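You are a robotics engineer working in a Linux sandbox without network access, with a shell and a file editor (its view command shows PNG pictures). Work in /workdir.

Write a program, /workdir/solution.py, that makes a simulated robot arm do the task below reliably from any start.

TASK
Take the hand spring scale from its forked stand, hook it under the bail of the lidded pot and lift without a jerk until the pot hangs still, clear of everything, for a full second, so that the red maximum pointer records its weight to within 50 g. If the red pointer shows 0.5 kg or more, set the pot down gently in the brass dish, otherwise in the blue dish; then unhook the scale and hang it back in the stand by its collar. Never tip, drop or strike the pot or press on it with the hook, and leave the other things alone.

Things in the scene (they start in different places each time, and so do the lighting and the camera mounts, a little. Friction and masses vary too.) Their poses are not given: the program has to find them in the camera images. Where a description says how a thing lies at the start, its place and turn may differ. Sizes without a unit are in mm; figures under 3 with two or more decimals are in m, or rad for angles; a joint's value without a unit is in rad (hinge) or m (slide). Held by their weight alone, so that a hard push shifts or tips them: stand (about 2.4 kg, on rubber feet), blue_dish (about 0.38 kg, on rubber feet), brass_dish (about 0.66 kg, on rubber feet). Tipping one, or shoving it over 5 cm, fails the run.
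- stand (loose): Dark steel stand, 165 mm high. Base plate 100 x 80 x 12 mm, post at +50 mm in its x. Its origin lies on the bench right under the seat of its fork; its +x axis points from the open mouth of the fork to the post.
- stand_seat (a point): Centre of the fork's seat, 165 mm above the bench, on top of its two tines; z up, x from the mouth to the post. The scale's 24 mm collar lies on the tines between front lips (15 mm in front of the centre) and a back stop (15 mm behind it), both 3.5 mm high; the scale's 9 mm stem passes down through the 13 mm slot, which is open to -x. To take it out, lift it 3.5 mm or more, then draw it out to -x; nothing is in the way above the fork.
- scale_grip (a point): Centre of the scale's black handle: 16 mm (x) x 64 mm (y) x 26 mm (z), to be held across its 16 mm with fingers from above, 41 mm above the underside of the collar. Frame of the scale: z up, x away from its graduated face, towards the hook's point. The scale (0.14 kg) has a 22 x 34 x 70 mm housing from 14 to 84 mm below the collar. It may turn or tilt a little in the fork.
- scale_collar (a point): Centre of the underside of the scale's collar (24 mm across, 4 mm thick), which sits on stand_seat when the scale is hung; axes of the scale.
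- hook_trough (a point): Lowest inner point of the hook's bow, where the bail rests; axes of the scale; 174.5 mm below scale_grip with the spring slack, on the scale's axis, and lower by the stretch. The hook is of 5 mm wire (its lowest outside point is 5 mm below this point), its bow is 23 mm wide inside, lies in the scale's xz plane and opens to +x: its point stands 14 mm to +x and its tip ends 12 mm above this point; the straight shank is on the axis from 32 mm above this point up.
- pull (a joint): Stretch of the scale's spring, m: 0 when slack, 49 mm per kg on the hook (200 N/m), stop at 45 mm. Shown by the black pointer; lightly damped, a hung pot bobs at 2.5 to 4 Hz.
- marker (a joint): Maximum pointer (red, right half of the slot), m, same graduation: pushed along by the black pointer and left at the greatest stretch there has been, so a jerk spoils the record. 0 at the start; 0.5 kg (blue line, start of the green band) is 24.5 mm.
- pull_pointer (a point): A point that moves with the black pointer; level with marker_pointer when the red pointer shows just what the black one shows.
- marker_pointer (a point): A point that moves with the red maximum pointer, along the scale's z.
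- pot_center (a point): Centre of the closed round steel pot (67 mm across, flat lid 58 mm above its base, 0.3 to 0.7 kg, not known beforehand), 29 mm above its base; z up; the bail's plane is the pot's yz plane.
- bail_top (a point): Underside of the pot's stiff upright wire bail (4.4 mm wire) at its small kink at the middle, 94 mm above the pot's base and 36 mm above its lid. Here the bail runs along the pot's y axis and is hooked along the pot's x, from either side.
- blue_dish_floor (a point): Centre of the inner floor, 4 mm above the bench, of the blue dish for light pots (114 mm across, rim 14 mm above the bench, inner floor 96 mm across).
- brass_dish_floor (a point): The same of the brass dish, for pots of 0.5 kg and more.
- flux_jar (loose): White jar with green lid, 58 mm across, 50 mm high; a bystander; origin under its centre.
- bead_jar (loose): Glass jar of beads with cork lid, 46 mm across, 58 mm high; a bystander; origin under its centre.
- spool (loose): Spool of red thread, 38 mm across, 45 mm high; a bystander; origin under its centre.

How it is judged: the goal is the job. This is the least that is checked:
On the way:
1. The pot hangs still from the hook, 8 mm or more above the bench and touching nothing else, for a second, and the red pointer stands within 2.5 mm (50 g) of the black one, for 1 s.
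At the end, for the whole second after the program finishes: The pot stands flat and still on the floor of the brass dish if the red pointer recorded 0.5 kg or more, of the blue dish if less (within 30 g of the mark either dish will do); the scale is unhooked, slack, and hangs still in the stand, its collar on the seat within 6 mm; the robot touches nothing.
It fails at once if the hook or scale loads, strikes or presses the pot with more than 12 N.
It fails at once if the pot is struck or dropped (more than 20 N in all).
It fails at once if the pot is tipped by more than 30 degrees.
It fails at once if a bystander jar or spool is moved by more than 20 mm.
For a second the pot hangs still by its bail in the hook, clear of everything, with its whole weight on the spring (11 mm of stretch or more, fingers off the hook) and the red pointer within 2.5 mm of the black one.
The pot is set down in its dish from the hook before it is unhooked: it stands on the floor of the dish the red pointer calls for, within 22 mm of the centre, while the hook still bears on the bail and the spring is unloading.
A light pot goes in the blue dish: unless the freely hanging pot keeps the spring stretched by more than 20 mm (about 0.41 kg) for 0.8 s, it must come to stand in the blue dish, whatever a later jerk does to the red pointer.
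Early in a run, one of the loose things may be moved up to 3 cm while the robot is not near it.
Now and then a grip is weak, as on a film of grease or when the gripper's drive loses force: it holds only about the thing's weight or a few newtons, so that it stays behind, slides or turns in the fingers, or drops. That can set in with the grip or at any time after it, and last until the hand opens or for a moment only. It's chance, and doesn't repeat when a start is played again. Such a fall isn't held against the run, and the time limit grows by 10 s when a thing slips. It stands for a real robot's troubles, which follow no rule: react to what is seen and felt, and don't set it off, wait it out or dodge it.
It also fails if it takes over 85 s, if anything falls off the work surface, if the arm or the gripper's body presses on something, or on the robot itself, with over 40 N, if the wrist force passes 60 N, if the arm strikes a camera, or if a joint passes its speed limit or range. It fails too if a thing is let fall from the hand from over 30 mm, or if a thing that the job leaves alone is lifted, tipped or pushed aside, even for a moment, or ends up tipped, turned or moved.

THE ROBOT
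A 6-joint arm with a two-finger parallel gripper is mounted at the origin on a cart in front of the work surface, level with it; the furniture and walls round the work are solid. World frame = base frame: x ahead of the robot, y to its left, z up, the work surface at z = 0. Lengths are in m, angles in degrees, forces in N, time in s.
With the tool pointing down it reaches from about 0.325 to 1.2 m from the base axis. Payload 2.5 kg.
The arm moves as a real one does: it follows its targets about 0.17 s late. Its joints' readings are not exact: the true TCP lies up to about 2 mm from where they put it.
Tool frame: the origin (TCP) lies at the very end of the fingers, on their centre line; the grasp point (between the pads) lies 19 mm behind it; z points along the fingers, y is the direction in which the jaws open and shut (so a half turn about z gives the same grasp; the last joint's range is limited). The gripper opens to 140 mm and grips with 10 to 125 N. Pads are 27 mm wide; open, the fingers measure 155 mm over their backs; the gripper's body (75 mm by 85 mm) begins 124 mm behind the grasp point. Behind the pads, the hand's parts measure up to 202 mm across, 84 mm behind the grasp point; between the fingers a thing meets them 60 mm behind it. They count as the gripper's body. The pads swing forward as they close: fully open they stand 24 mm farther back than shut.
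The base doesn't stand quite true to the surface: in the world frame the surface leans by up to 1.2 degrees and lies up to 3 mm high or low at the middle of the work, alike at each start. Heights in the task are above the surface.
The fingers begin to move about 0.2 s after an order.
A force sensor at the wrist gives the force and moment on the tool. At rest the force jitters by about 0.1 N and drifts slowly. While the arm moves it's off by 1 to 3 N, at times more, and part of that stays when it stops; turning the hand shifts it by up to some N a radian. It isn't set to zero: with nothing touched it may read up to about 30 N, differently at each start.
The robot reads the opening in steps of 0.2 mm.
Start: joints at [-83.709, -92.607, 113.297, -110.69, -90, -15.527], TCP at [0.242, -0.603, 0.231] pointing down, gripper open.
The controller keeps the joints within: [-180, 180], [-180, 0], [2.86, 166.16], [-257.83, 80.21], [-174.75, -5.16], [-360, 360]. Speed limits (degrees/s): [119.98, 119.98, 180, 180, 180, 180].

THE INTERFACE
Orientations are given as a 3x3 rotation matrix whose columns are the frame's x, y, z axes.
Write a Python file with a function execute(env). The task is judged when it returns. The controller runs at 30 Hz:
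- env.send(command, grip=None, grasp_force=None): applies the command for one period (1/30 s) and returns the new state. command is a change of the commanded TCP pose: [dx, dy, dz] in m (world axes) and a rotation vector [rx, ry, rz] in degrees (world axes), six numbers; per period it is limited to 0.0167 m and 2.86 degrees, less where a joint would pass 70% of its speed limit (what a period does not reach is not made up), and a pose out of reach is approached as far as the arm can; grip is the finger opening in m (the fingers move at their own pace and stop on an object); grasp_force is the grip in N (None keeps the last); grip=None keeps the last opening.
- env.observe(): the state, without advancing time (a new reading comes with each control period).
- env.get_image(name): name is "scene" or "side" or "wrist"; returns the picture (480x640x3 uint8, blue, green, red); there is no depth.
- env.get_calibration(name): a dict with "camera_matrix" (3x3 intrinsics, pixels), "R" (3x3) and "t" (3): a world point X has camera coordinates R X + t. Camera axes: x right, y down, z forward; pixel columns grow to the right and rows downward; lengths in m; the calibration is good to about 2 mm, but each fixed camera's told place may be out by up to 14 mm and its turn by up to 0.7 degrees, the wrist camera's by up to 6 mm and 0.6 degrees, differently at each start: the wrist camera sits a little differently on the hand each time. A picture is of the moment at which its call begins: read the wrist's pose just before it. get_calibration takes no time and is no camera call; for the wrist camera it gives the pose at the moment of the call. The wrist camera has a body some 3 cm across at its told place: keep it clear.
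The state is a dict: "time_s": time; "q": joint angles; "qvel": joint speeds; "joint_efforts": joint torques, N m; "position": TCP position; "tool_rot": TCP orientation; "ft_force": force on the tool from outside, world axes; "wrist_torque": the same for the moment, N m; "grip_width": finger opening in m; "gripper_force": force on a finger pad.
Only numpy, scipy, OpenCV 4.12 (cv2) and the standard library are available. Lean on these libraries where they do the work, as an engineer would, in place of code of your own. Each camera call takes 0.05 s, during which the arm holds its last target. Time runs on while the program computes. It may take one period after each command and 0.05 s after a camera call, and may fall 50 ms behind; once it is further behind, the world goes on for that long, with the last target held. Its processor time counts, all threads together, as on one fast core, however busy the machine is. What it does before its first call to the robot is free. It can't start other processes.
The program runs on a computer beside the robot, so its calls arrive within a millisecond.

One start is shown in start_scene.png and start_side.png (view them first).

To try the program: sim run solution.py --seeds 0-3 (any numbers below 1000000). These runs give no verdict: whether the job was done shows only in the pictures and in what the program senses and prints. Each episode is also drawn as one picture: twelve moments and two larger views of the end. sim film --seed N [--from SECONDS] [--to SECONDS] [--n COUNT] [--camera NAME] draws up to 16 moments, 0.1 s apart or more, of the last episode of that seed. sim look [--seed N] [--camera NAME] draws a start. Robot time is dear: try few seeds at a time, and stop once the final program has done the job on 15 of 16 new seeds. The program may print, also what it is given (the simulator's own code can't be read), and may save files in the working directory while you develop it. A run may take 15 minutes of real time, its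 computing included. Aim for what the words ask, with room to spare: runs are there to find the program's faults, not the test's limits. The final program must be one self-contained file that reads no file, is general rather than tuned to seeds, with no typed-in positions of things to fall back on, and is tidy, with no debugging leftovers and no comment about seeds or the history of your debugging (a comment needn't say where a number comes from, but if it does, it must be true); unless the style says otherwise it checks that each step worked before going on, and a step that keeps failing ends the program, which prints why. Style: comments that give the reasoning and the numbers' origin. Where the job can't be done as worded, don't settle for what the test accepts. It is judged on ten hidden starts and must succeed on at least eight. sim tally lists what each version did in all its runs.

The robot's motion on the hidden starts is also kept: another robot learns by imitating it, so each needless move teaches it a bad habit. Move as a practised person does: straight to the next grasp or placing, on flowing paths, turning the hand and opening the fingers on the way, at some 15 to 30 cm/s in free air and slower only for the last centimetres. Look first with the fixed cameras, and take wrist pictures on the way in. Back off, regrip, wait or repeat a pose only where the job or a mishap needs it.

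View /workdir/start_scene.png

View /workdir/start_side.png

```bash
cd /workdir; ls -la; sim --help; sim run --help; sim look --help; sim film --help; nproc; python3 -V
```

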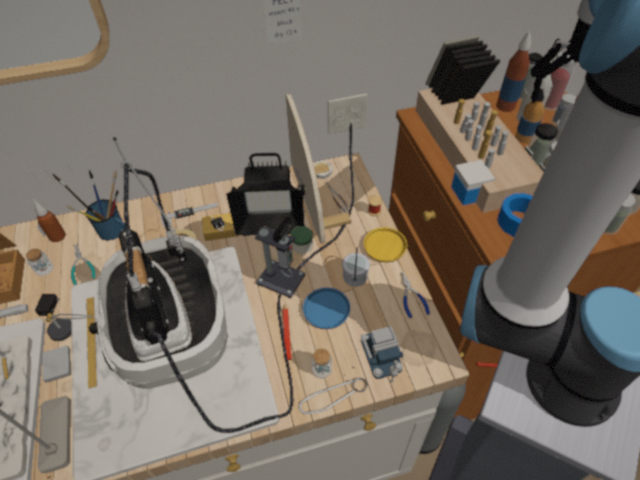

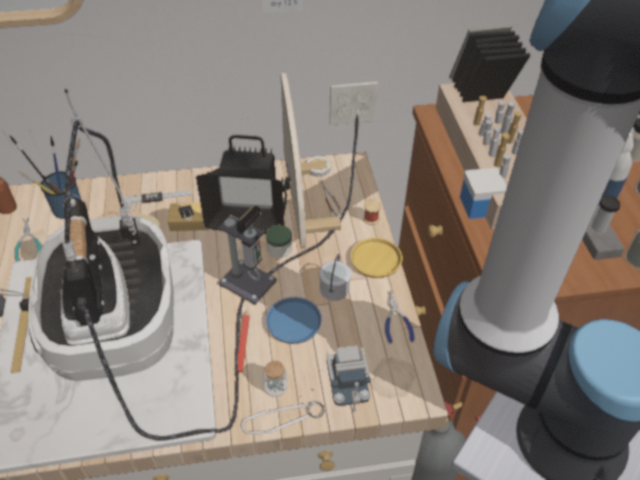

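```text
total 808
drwxr-xr-x  3 agent agent   4096 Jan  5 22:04 .
drwxr-xr-x 23 root  root    4096 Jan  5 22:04 ..
drwxr-xr-x  2 agent agent   4096 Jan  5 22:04 pics
-rw-r--r--  1 agent agent 434313 Jan  1  1970 start_scene.png
-rw-r--r--  1 agent agent 376559 Jan  1  1970 start_side.png
usage: sim [-h] {run,look,film,tally} ...

positional arguments:
  {run,look,film,tally}

options:
  -h, --help            show this help message and exit
usage: sim run [-h] [--seeds SEEDS] [--film] program

positional arguments:
  program

options:
  -h, --help     show this help message and exit
  --seeds SEEDS
  --film
usage: sim look [-h] [--seed SEED] [--camera CAMERA]

options:
  -h, --help       show this help message and exit
  --seed SEED
  --camera CAMERA
usage: sim film [-h] [--seed SEED] [--from START] [--to STOP] [--n N]
                [--camera CAMERA]

options:
  -h, --help       show this help message and exit
  --seed SEED
  --from START
  --to STOP
  --n N
  --camera CAMERA
4
Python 3.13.15
```

```bash
cd /workdir; mkdir -p d; cat > cap.py <<'E'
import numpy as np, cv2, pickle, time
def execute(env):
    np.set_printoptions(precision=4,suppress=True)
    s=env.observe(); print(s)
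    o={}
    for n in ("scene","side","wrist"):
        c=env.get_calibration(n); o[n]=(env.get_image(n),c)
        R=np.array(c['R']);print(n,c,-R.T@np.array(c['t']))
    o['s']=s
    pickle.dump(o,open('/workdir/d/cap_%d.pkl'%(time.time()*1000),'wb'))
E
sim run cap.py --seeds 0-1; ls d pics; for s in 2 3 4 5; do sim look --seed $s --camera side; done
```

```text
seed 0: ran (1.45 s)
  peaks (forces smoothed over 0.04 s; joint_speed as a share of its limit): {'wrist_N': 0.03, 'joint_speed': 0.0}
  printed:
    {'time_s': 0.0, 'q': array([ -83.7103,  -92.6078,  113.2989, -110.6893,  -90.0003,  -15.5303]), 'qvel': array([ 0.0436, -0.0338, -0.0947, -0.0564, -0.068 ,  0.0022]), 'joint_efforts': array([  0.3324, -40.798 , -44.5536,  -4.2619,  -0.0124,   0.0084]), 'position': array([ 0.2416, -0.6034,  0.2312]), 'tool_rot': array([[ 0.3717, -0.9284, -0.    ],
           [-0.9284, -0.3717,  0.    ],
           [-0.    , -0.    , -1.    ]]), 'ft_force': array([  3.8982,   7.5762, -12.6955]), 'wrist_torque': array([ 0.2468, -0.0136,  0.0685]), 'gripper_force': 0.0, 'grip_width': 0.13991900000000002}
    scene {'camera_matrix': array([[517.2881,   0.    , 324.0502],
           [  0.    , 517.2881, 239.9531],
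           [  0.    ,   0.    ,   1.    ]]), 'R': array([[-0.9012, -0.4333, -0.0113],
           [-0.3304,  0.7035, -0.6292],
           [ 0.2805, -0.5633, -0.7772]]), 't': array([0.494 , 0.2762, 1.1156])} [0.2235 0.6482 1.0463]
    side {'camera_matrix': array([[666.0286,   0.    , 314.6916],
           [  0.    , 666.0286, 244.9658],
           [  0.    ,   0.    ,   1.    ]]), 'R': array([[-0.805 , -0.5932, -0.0032],
           [-0.4301,  0.5873, -0.6856],
           [ 0.4086, -0.5506, -0.728 ]]), 't': array([0.4531, 0.3364, 1.181 ])} [0.0269 0.7214 1.0918]
    wrist {'camera_matrix': array([[515.5626,   0.    , 315.6481],
           [  0.    , 515.5626, 234.2614],
           [  0.    ,   0.    ,   1.    ]]), 'R': array([[-0.9281, -0.3723,  0.0001],
           [-0.3642,  0.9081,  0.2064],
           [-0.0769,  0.1916, -0.9785]]), 't': array([-0.0079,  0.6091,  0.5925])} [ 0.2601 -0.6696  0.454 ]
seed 1: ran (1.45 s)
  peaks (forces smoothed over 0.04 s; joint_speed as a share of its limit): {'wrist_N': 0.03, 'joint_speed': 0.0}
  printed:
    {'time_s': 0.0, 'q': array([ -83.7089,  -92.6065,  113.2969, -110.6907,  -89.9999,  -15.5264]), 'qvel': array([-0.0223,  0.0126, -0.0806, -0.0207,  0.1155,  0.0854]), 'joint_efforts': array([  0.337 , -40.8255, -44.5432,  -4.2588,   0.0108,   0.0195]), 'position': array([ 0.2416, -0.6035,  0.2312]), 'tool_rot': array([[ 0.3717, -0.9284,  0.    ],
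           [-0.9284, -0.3717, -0.    ],
           [ 0.    , -0.    , -1.    ]]), 'ft_force': array([ 1.1514, -7.1628, -3.2721]), 'wrist_torque': array([0.0255, 0.004 , 0.0118]), 'gripper_force': 0.0, 'grip_width': 0.13991900000000002}
    scene {'camera_matrix': array([[517.2881,   0.    , 324.0502],
           [  0.    , 517.2881, 239.9531],
           [  0.    ,   0.    ,   1.    ]]), 'R': array([[-0.8727, -0.4883, -0.0027],
           [-0.3775,  0.6781, -0.6307],
           [ 0.3098, -0.5493, -0.776 ]]), 't': array([0.5416, 0.2949, 1.1001])} [0.2431 0.6688 1.0412]
    side {'camera_matrix': array([[666.0286,   0.    , 314.6916],
           [  0.    , 666.0286, 244.9658],
           [  0.    ,   0.    ,   1.    ]]), 'R': array([[-0.8187, -0.5742,  0.0029],
           [-0.4241,  0.6013, -0.6772],
           [ 0.3871, -0.5557, -0.7358]]), 't': array([0.4501, 0.3383, 1.2071])} [0.0447 0.7258 1.116 ]
    wrist {'camera_matrix': array([[515.5626,   0.    , 315.6481],
           [  0.    , 515.5626, 234.2614],
           [  0.    ,   0.    ,   1.    ]]), 'R': array([[-0.9281, -0.3723,  0.0001],
           [-0.3642,  0.9081,  0.2064],
           [-0.0769,  0.1916, -0.9785]]), 't': array([-0.0079,  0.6091,  0.5926])} [ 0.2601 -0.6696  0.454 ]
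2 run
d:
cap_1799186666174.pkl
cap_1799186666193.pkl

pics:
picture: /workdir/pics/look_1.png
picture: /workdir/pics/look_2.png
picture: /workdir/pics/look_3.png
picture: /workdir/pics/look_4.png
```

```bash
cd /workdir; sim look --seed 0 --camera wrist;  for s in 6 7 8 9 10; do sim look --seed $s --camera side; done; python3 -c "
import cv2,numpy as np
I=[cv2.imread('pics/look_%d.png'%i) for i in (1,2,3,4,6,7,8,9,10)];print(I[0].shape)
I=[cv2.resize(i[130:450,130:480],None,fx=1.7,fy=1.7,interpolation=cv2.INTER_CUBIC) for i in I]
cv2.imwrite('d/m.png',np.vstack([np.hstack(I[k:k+3]) for k in (0,3,6)]))"
```

View /workdir/d/m.png

View /workdir/pics/look_5.png

```text
picture: /workdir/pics/look_5.png
picture: /workdir/pics/look_6.png
picture: /workdir/pics/look_7.png
picture: /workdir/pics/look_8.png
picture: /workdir/pics/look_9.png
picture: /workdir/pics/look_10.png
(480, 640, 3)
```

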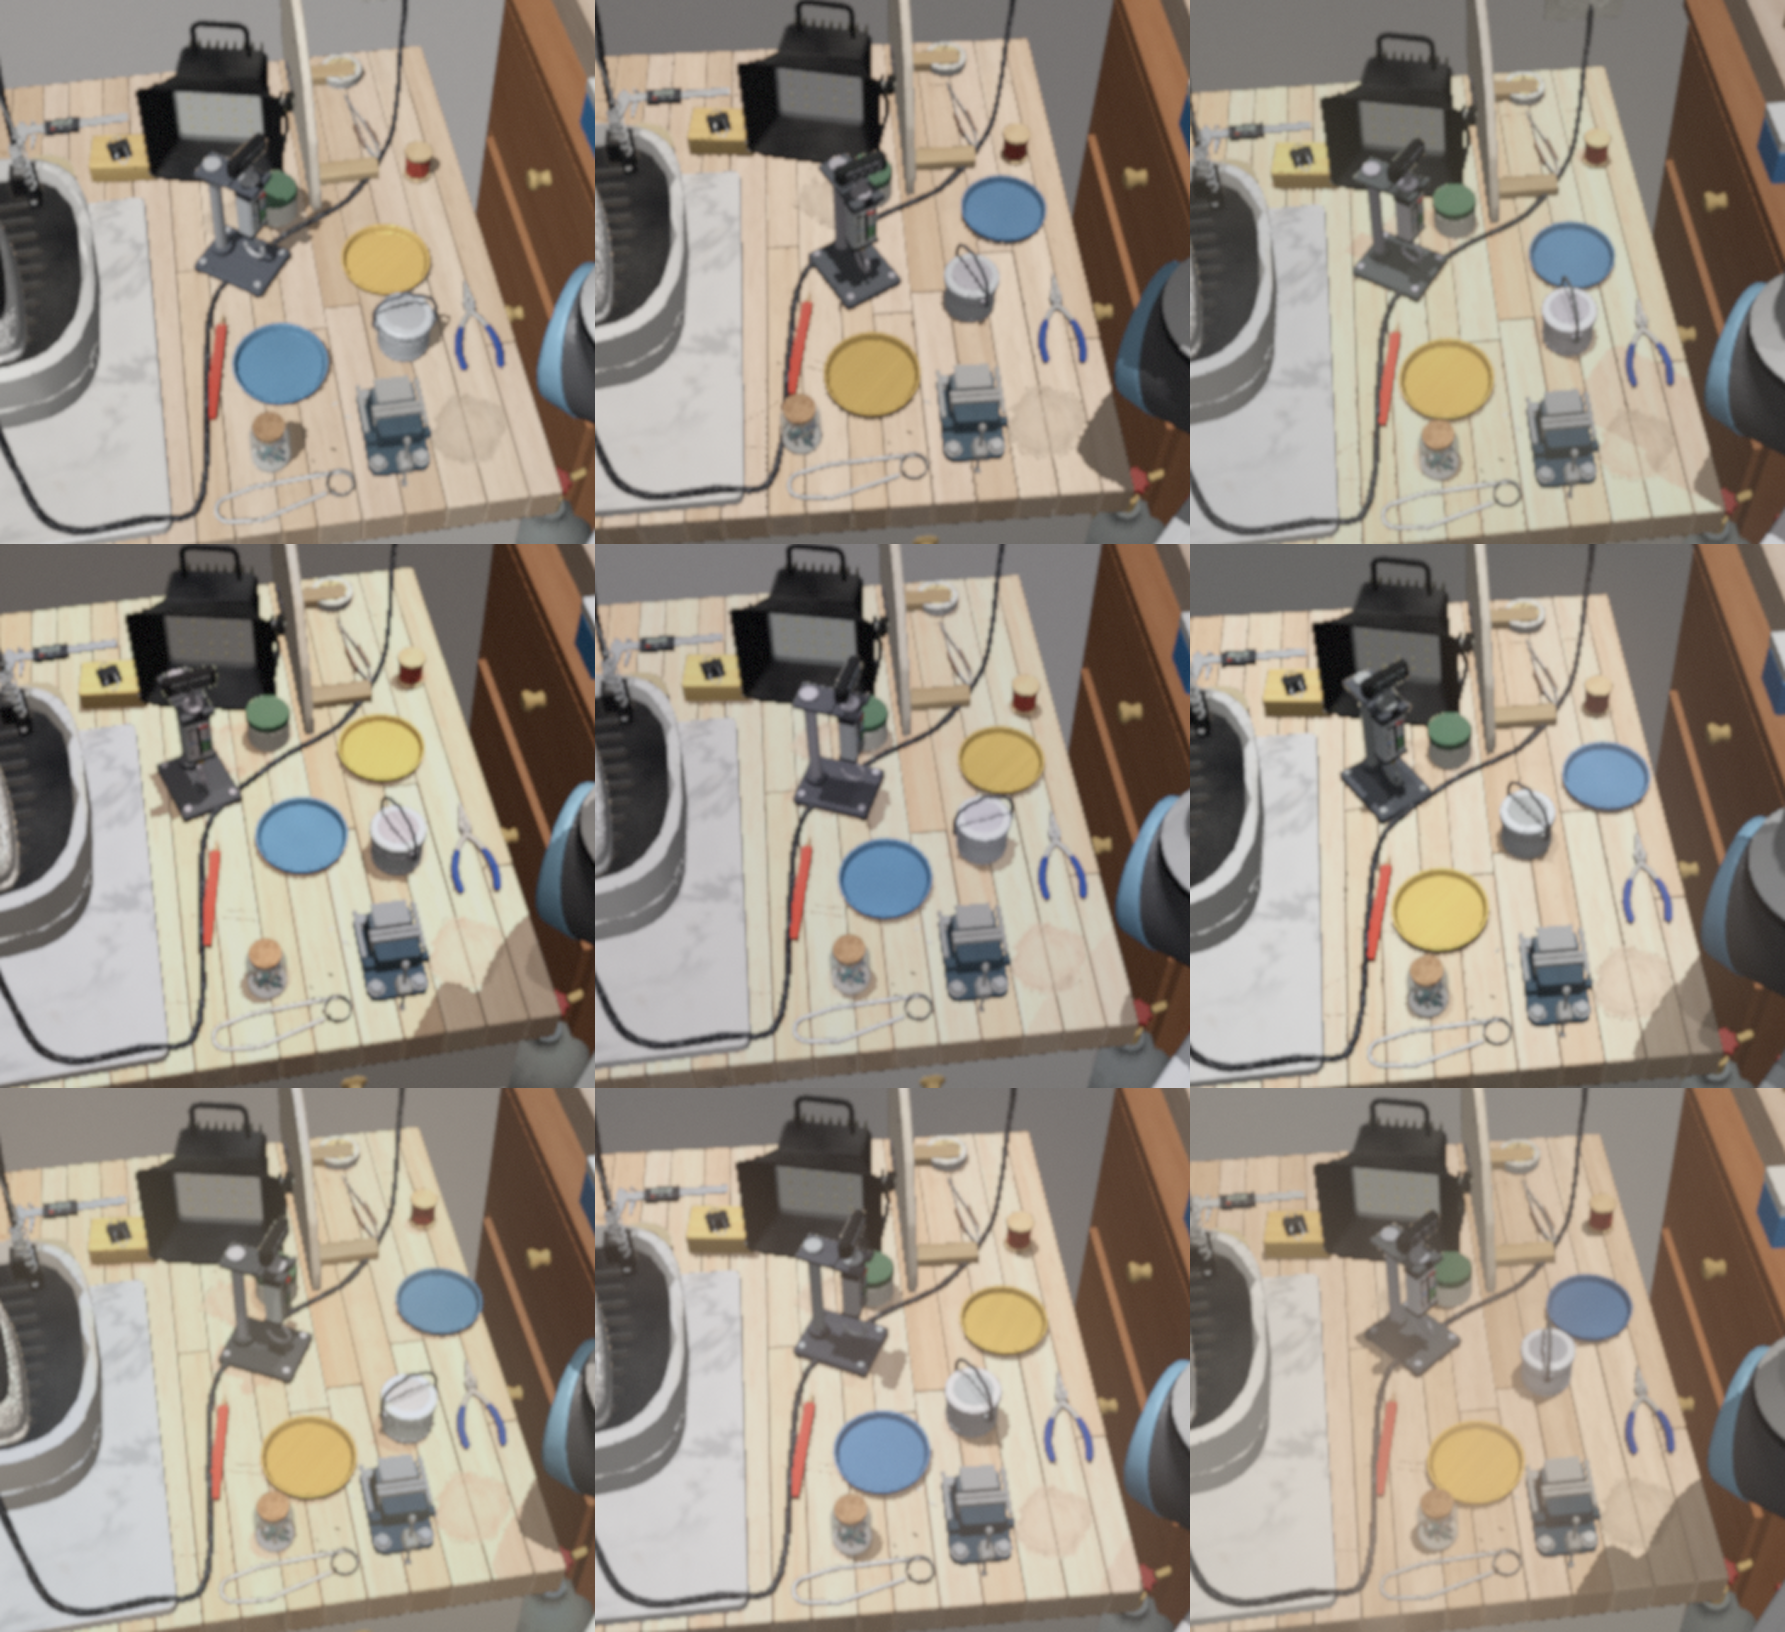

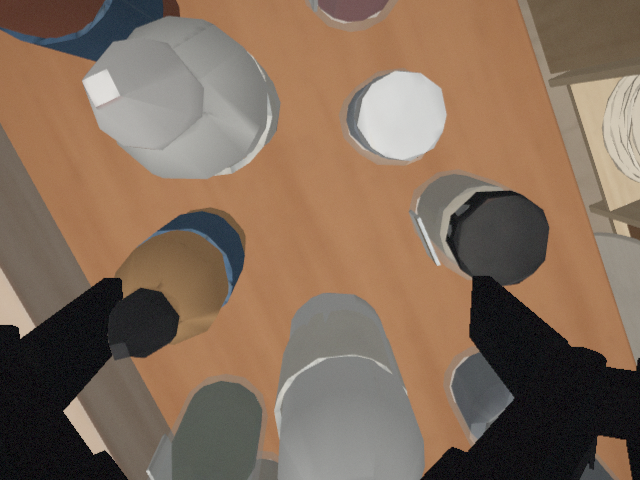

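```bash
cd /workdir; cat > rect.py <<'E'
import pickle,glob,cv2,numpy as np
np.set_printoptions(precision=4,suppress=True)
o=pickle.load(open(sorted(glob.glob('d/cap_*'))[0],'rb'))
out=[]
for n in ('scene','side'):
    im,c=o[n];K,R,t=c['camera_matrix'],c['R'],c['t']
    # pixel(u,v)-> x=0.1+u mm, y=0.4-v mm
    A=np.array([[.001,0,.2],[0,-.001,.4],[0,0,1]])
    H=K@np.c_[R[:,0],R[:,1],t]@A
    w=cv2.warpPerspective(im,H,(900,1100),flags=cv2.WARP_INVERSE_MAP|cv2.INTER_CUBIC)
    for u in range(0,900,100):cv2.line(w,(u,0),(u,1100),(0,255,0),1);cv2.putText(w,'%.1f'%(.2+u/1000),(u,15),0,.5,(0,0,255),2)
    for v in range(0,1100,100):cv2.line(w,(0,v),(900,v),(0,255,0),1);cv2.putText(w,'%.1f'%(.4-v/1000),(0,v),0,.5,(0,0,255),2)
    out.append(w)
cv2.imwrite('d/m.png',np.hstack(out))
s=o['s'];c=o['wrist'][1]
print(s['tool_rot'].T@c['R'].T, s['tool_rot'].T@(-c['R'].T@c['t']-s['position']))
cv2.imwrite('d/m2.png',cv2.resize(np.hstack([o['scene'][0],o['side'][0]]),None,fx=1.5,fy=1.5))
E
python3 rect.py
```

View /workdir/d/m.png

View /workdir/d/m2.png

```text
[[ 0.0007 -0.9785 -0.2064]
 [ 1.      0.0006  0.0002]
 [-0.0001 -0.2064  0.9785]] [ 0.0683  0.0074 -0.2228]
```

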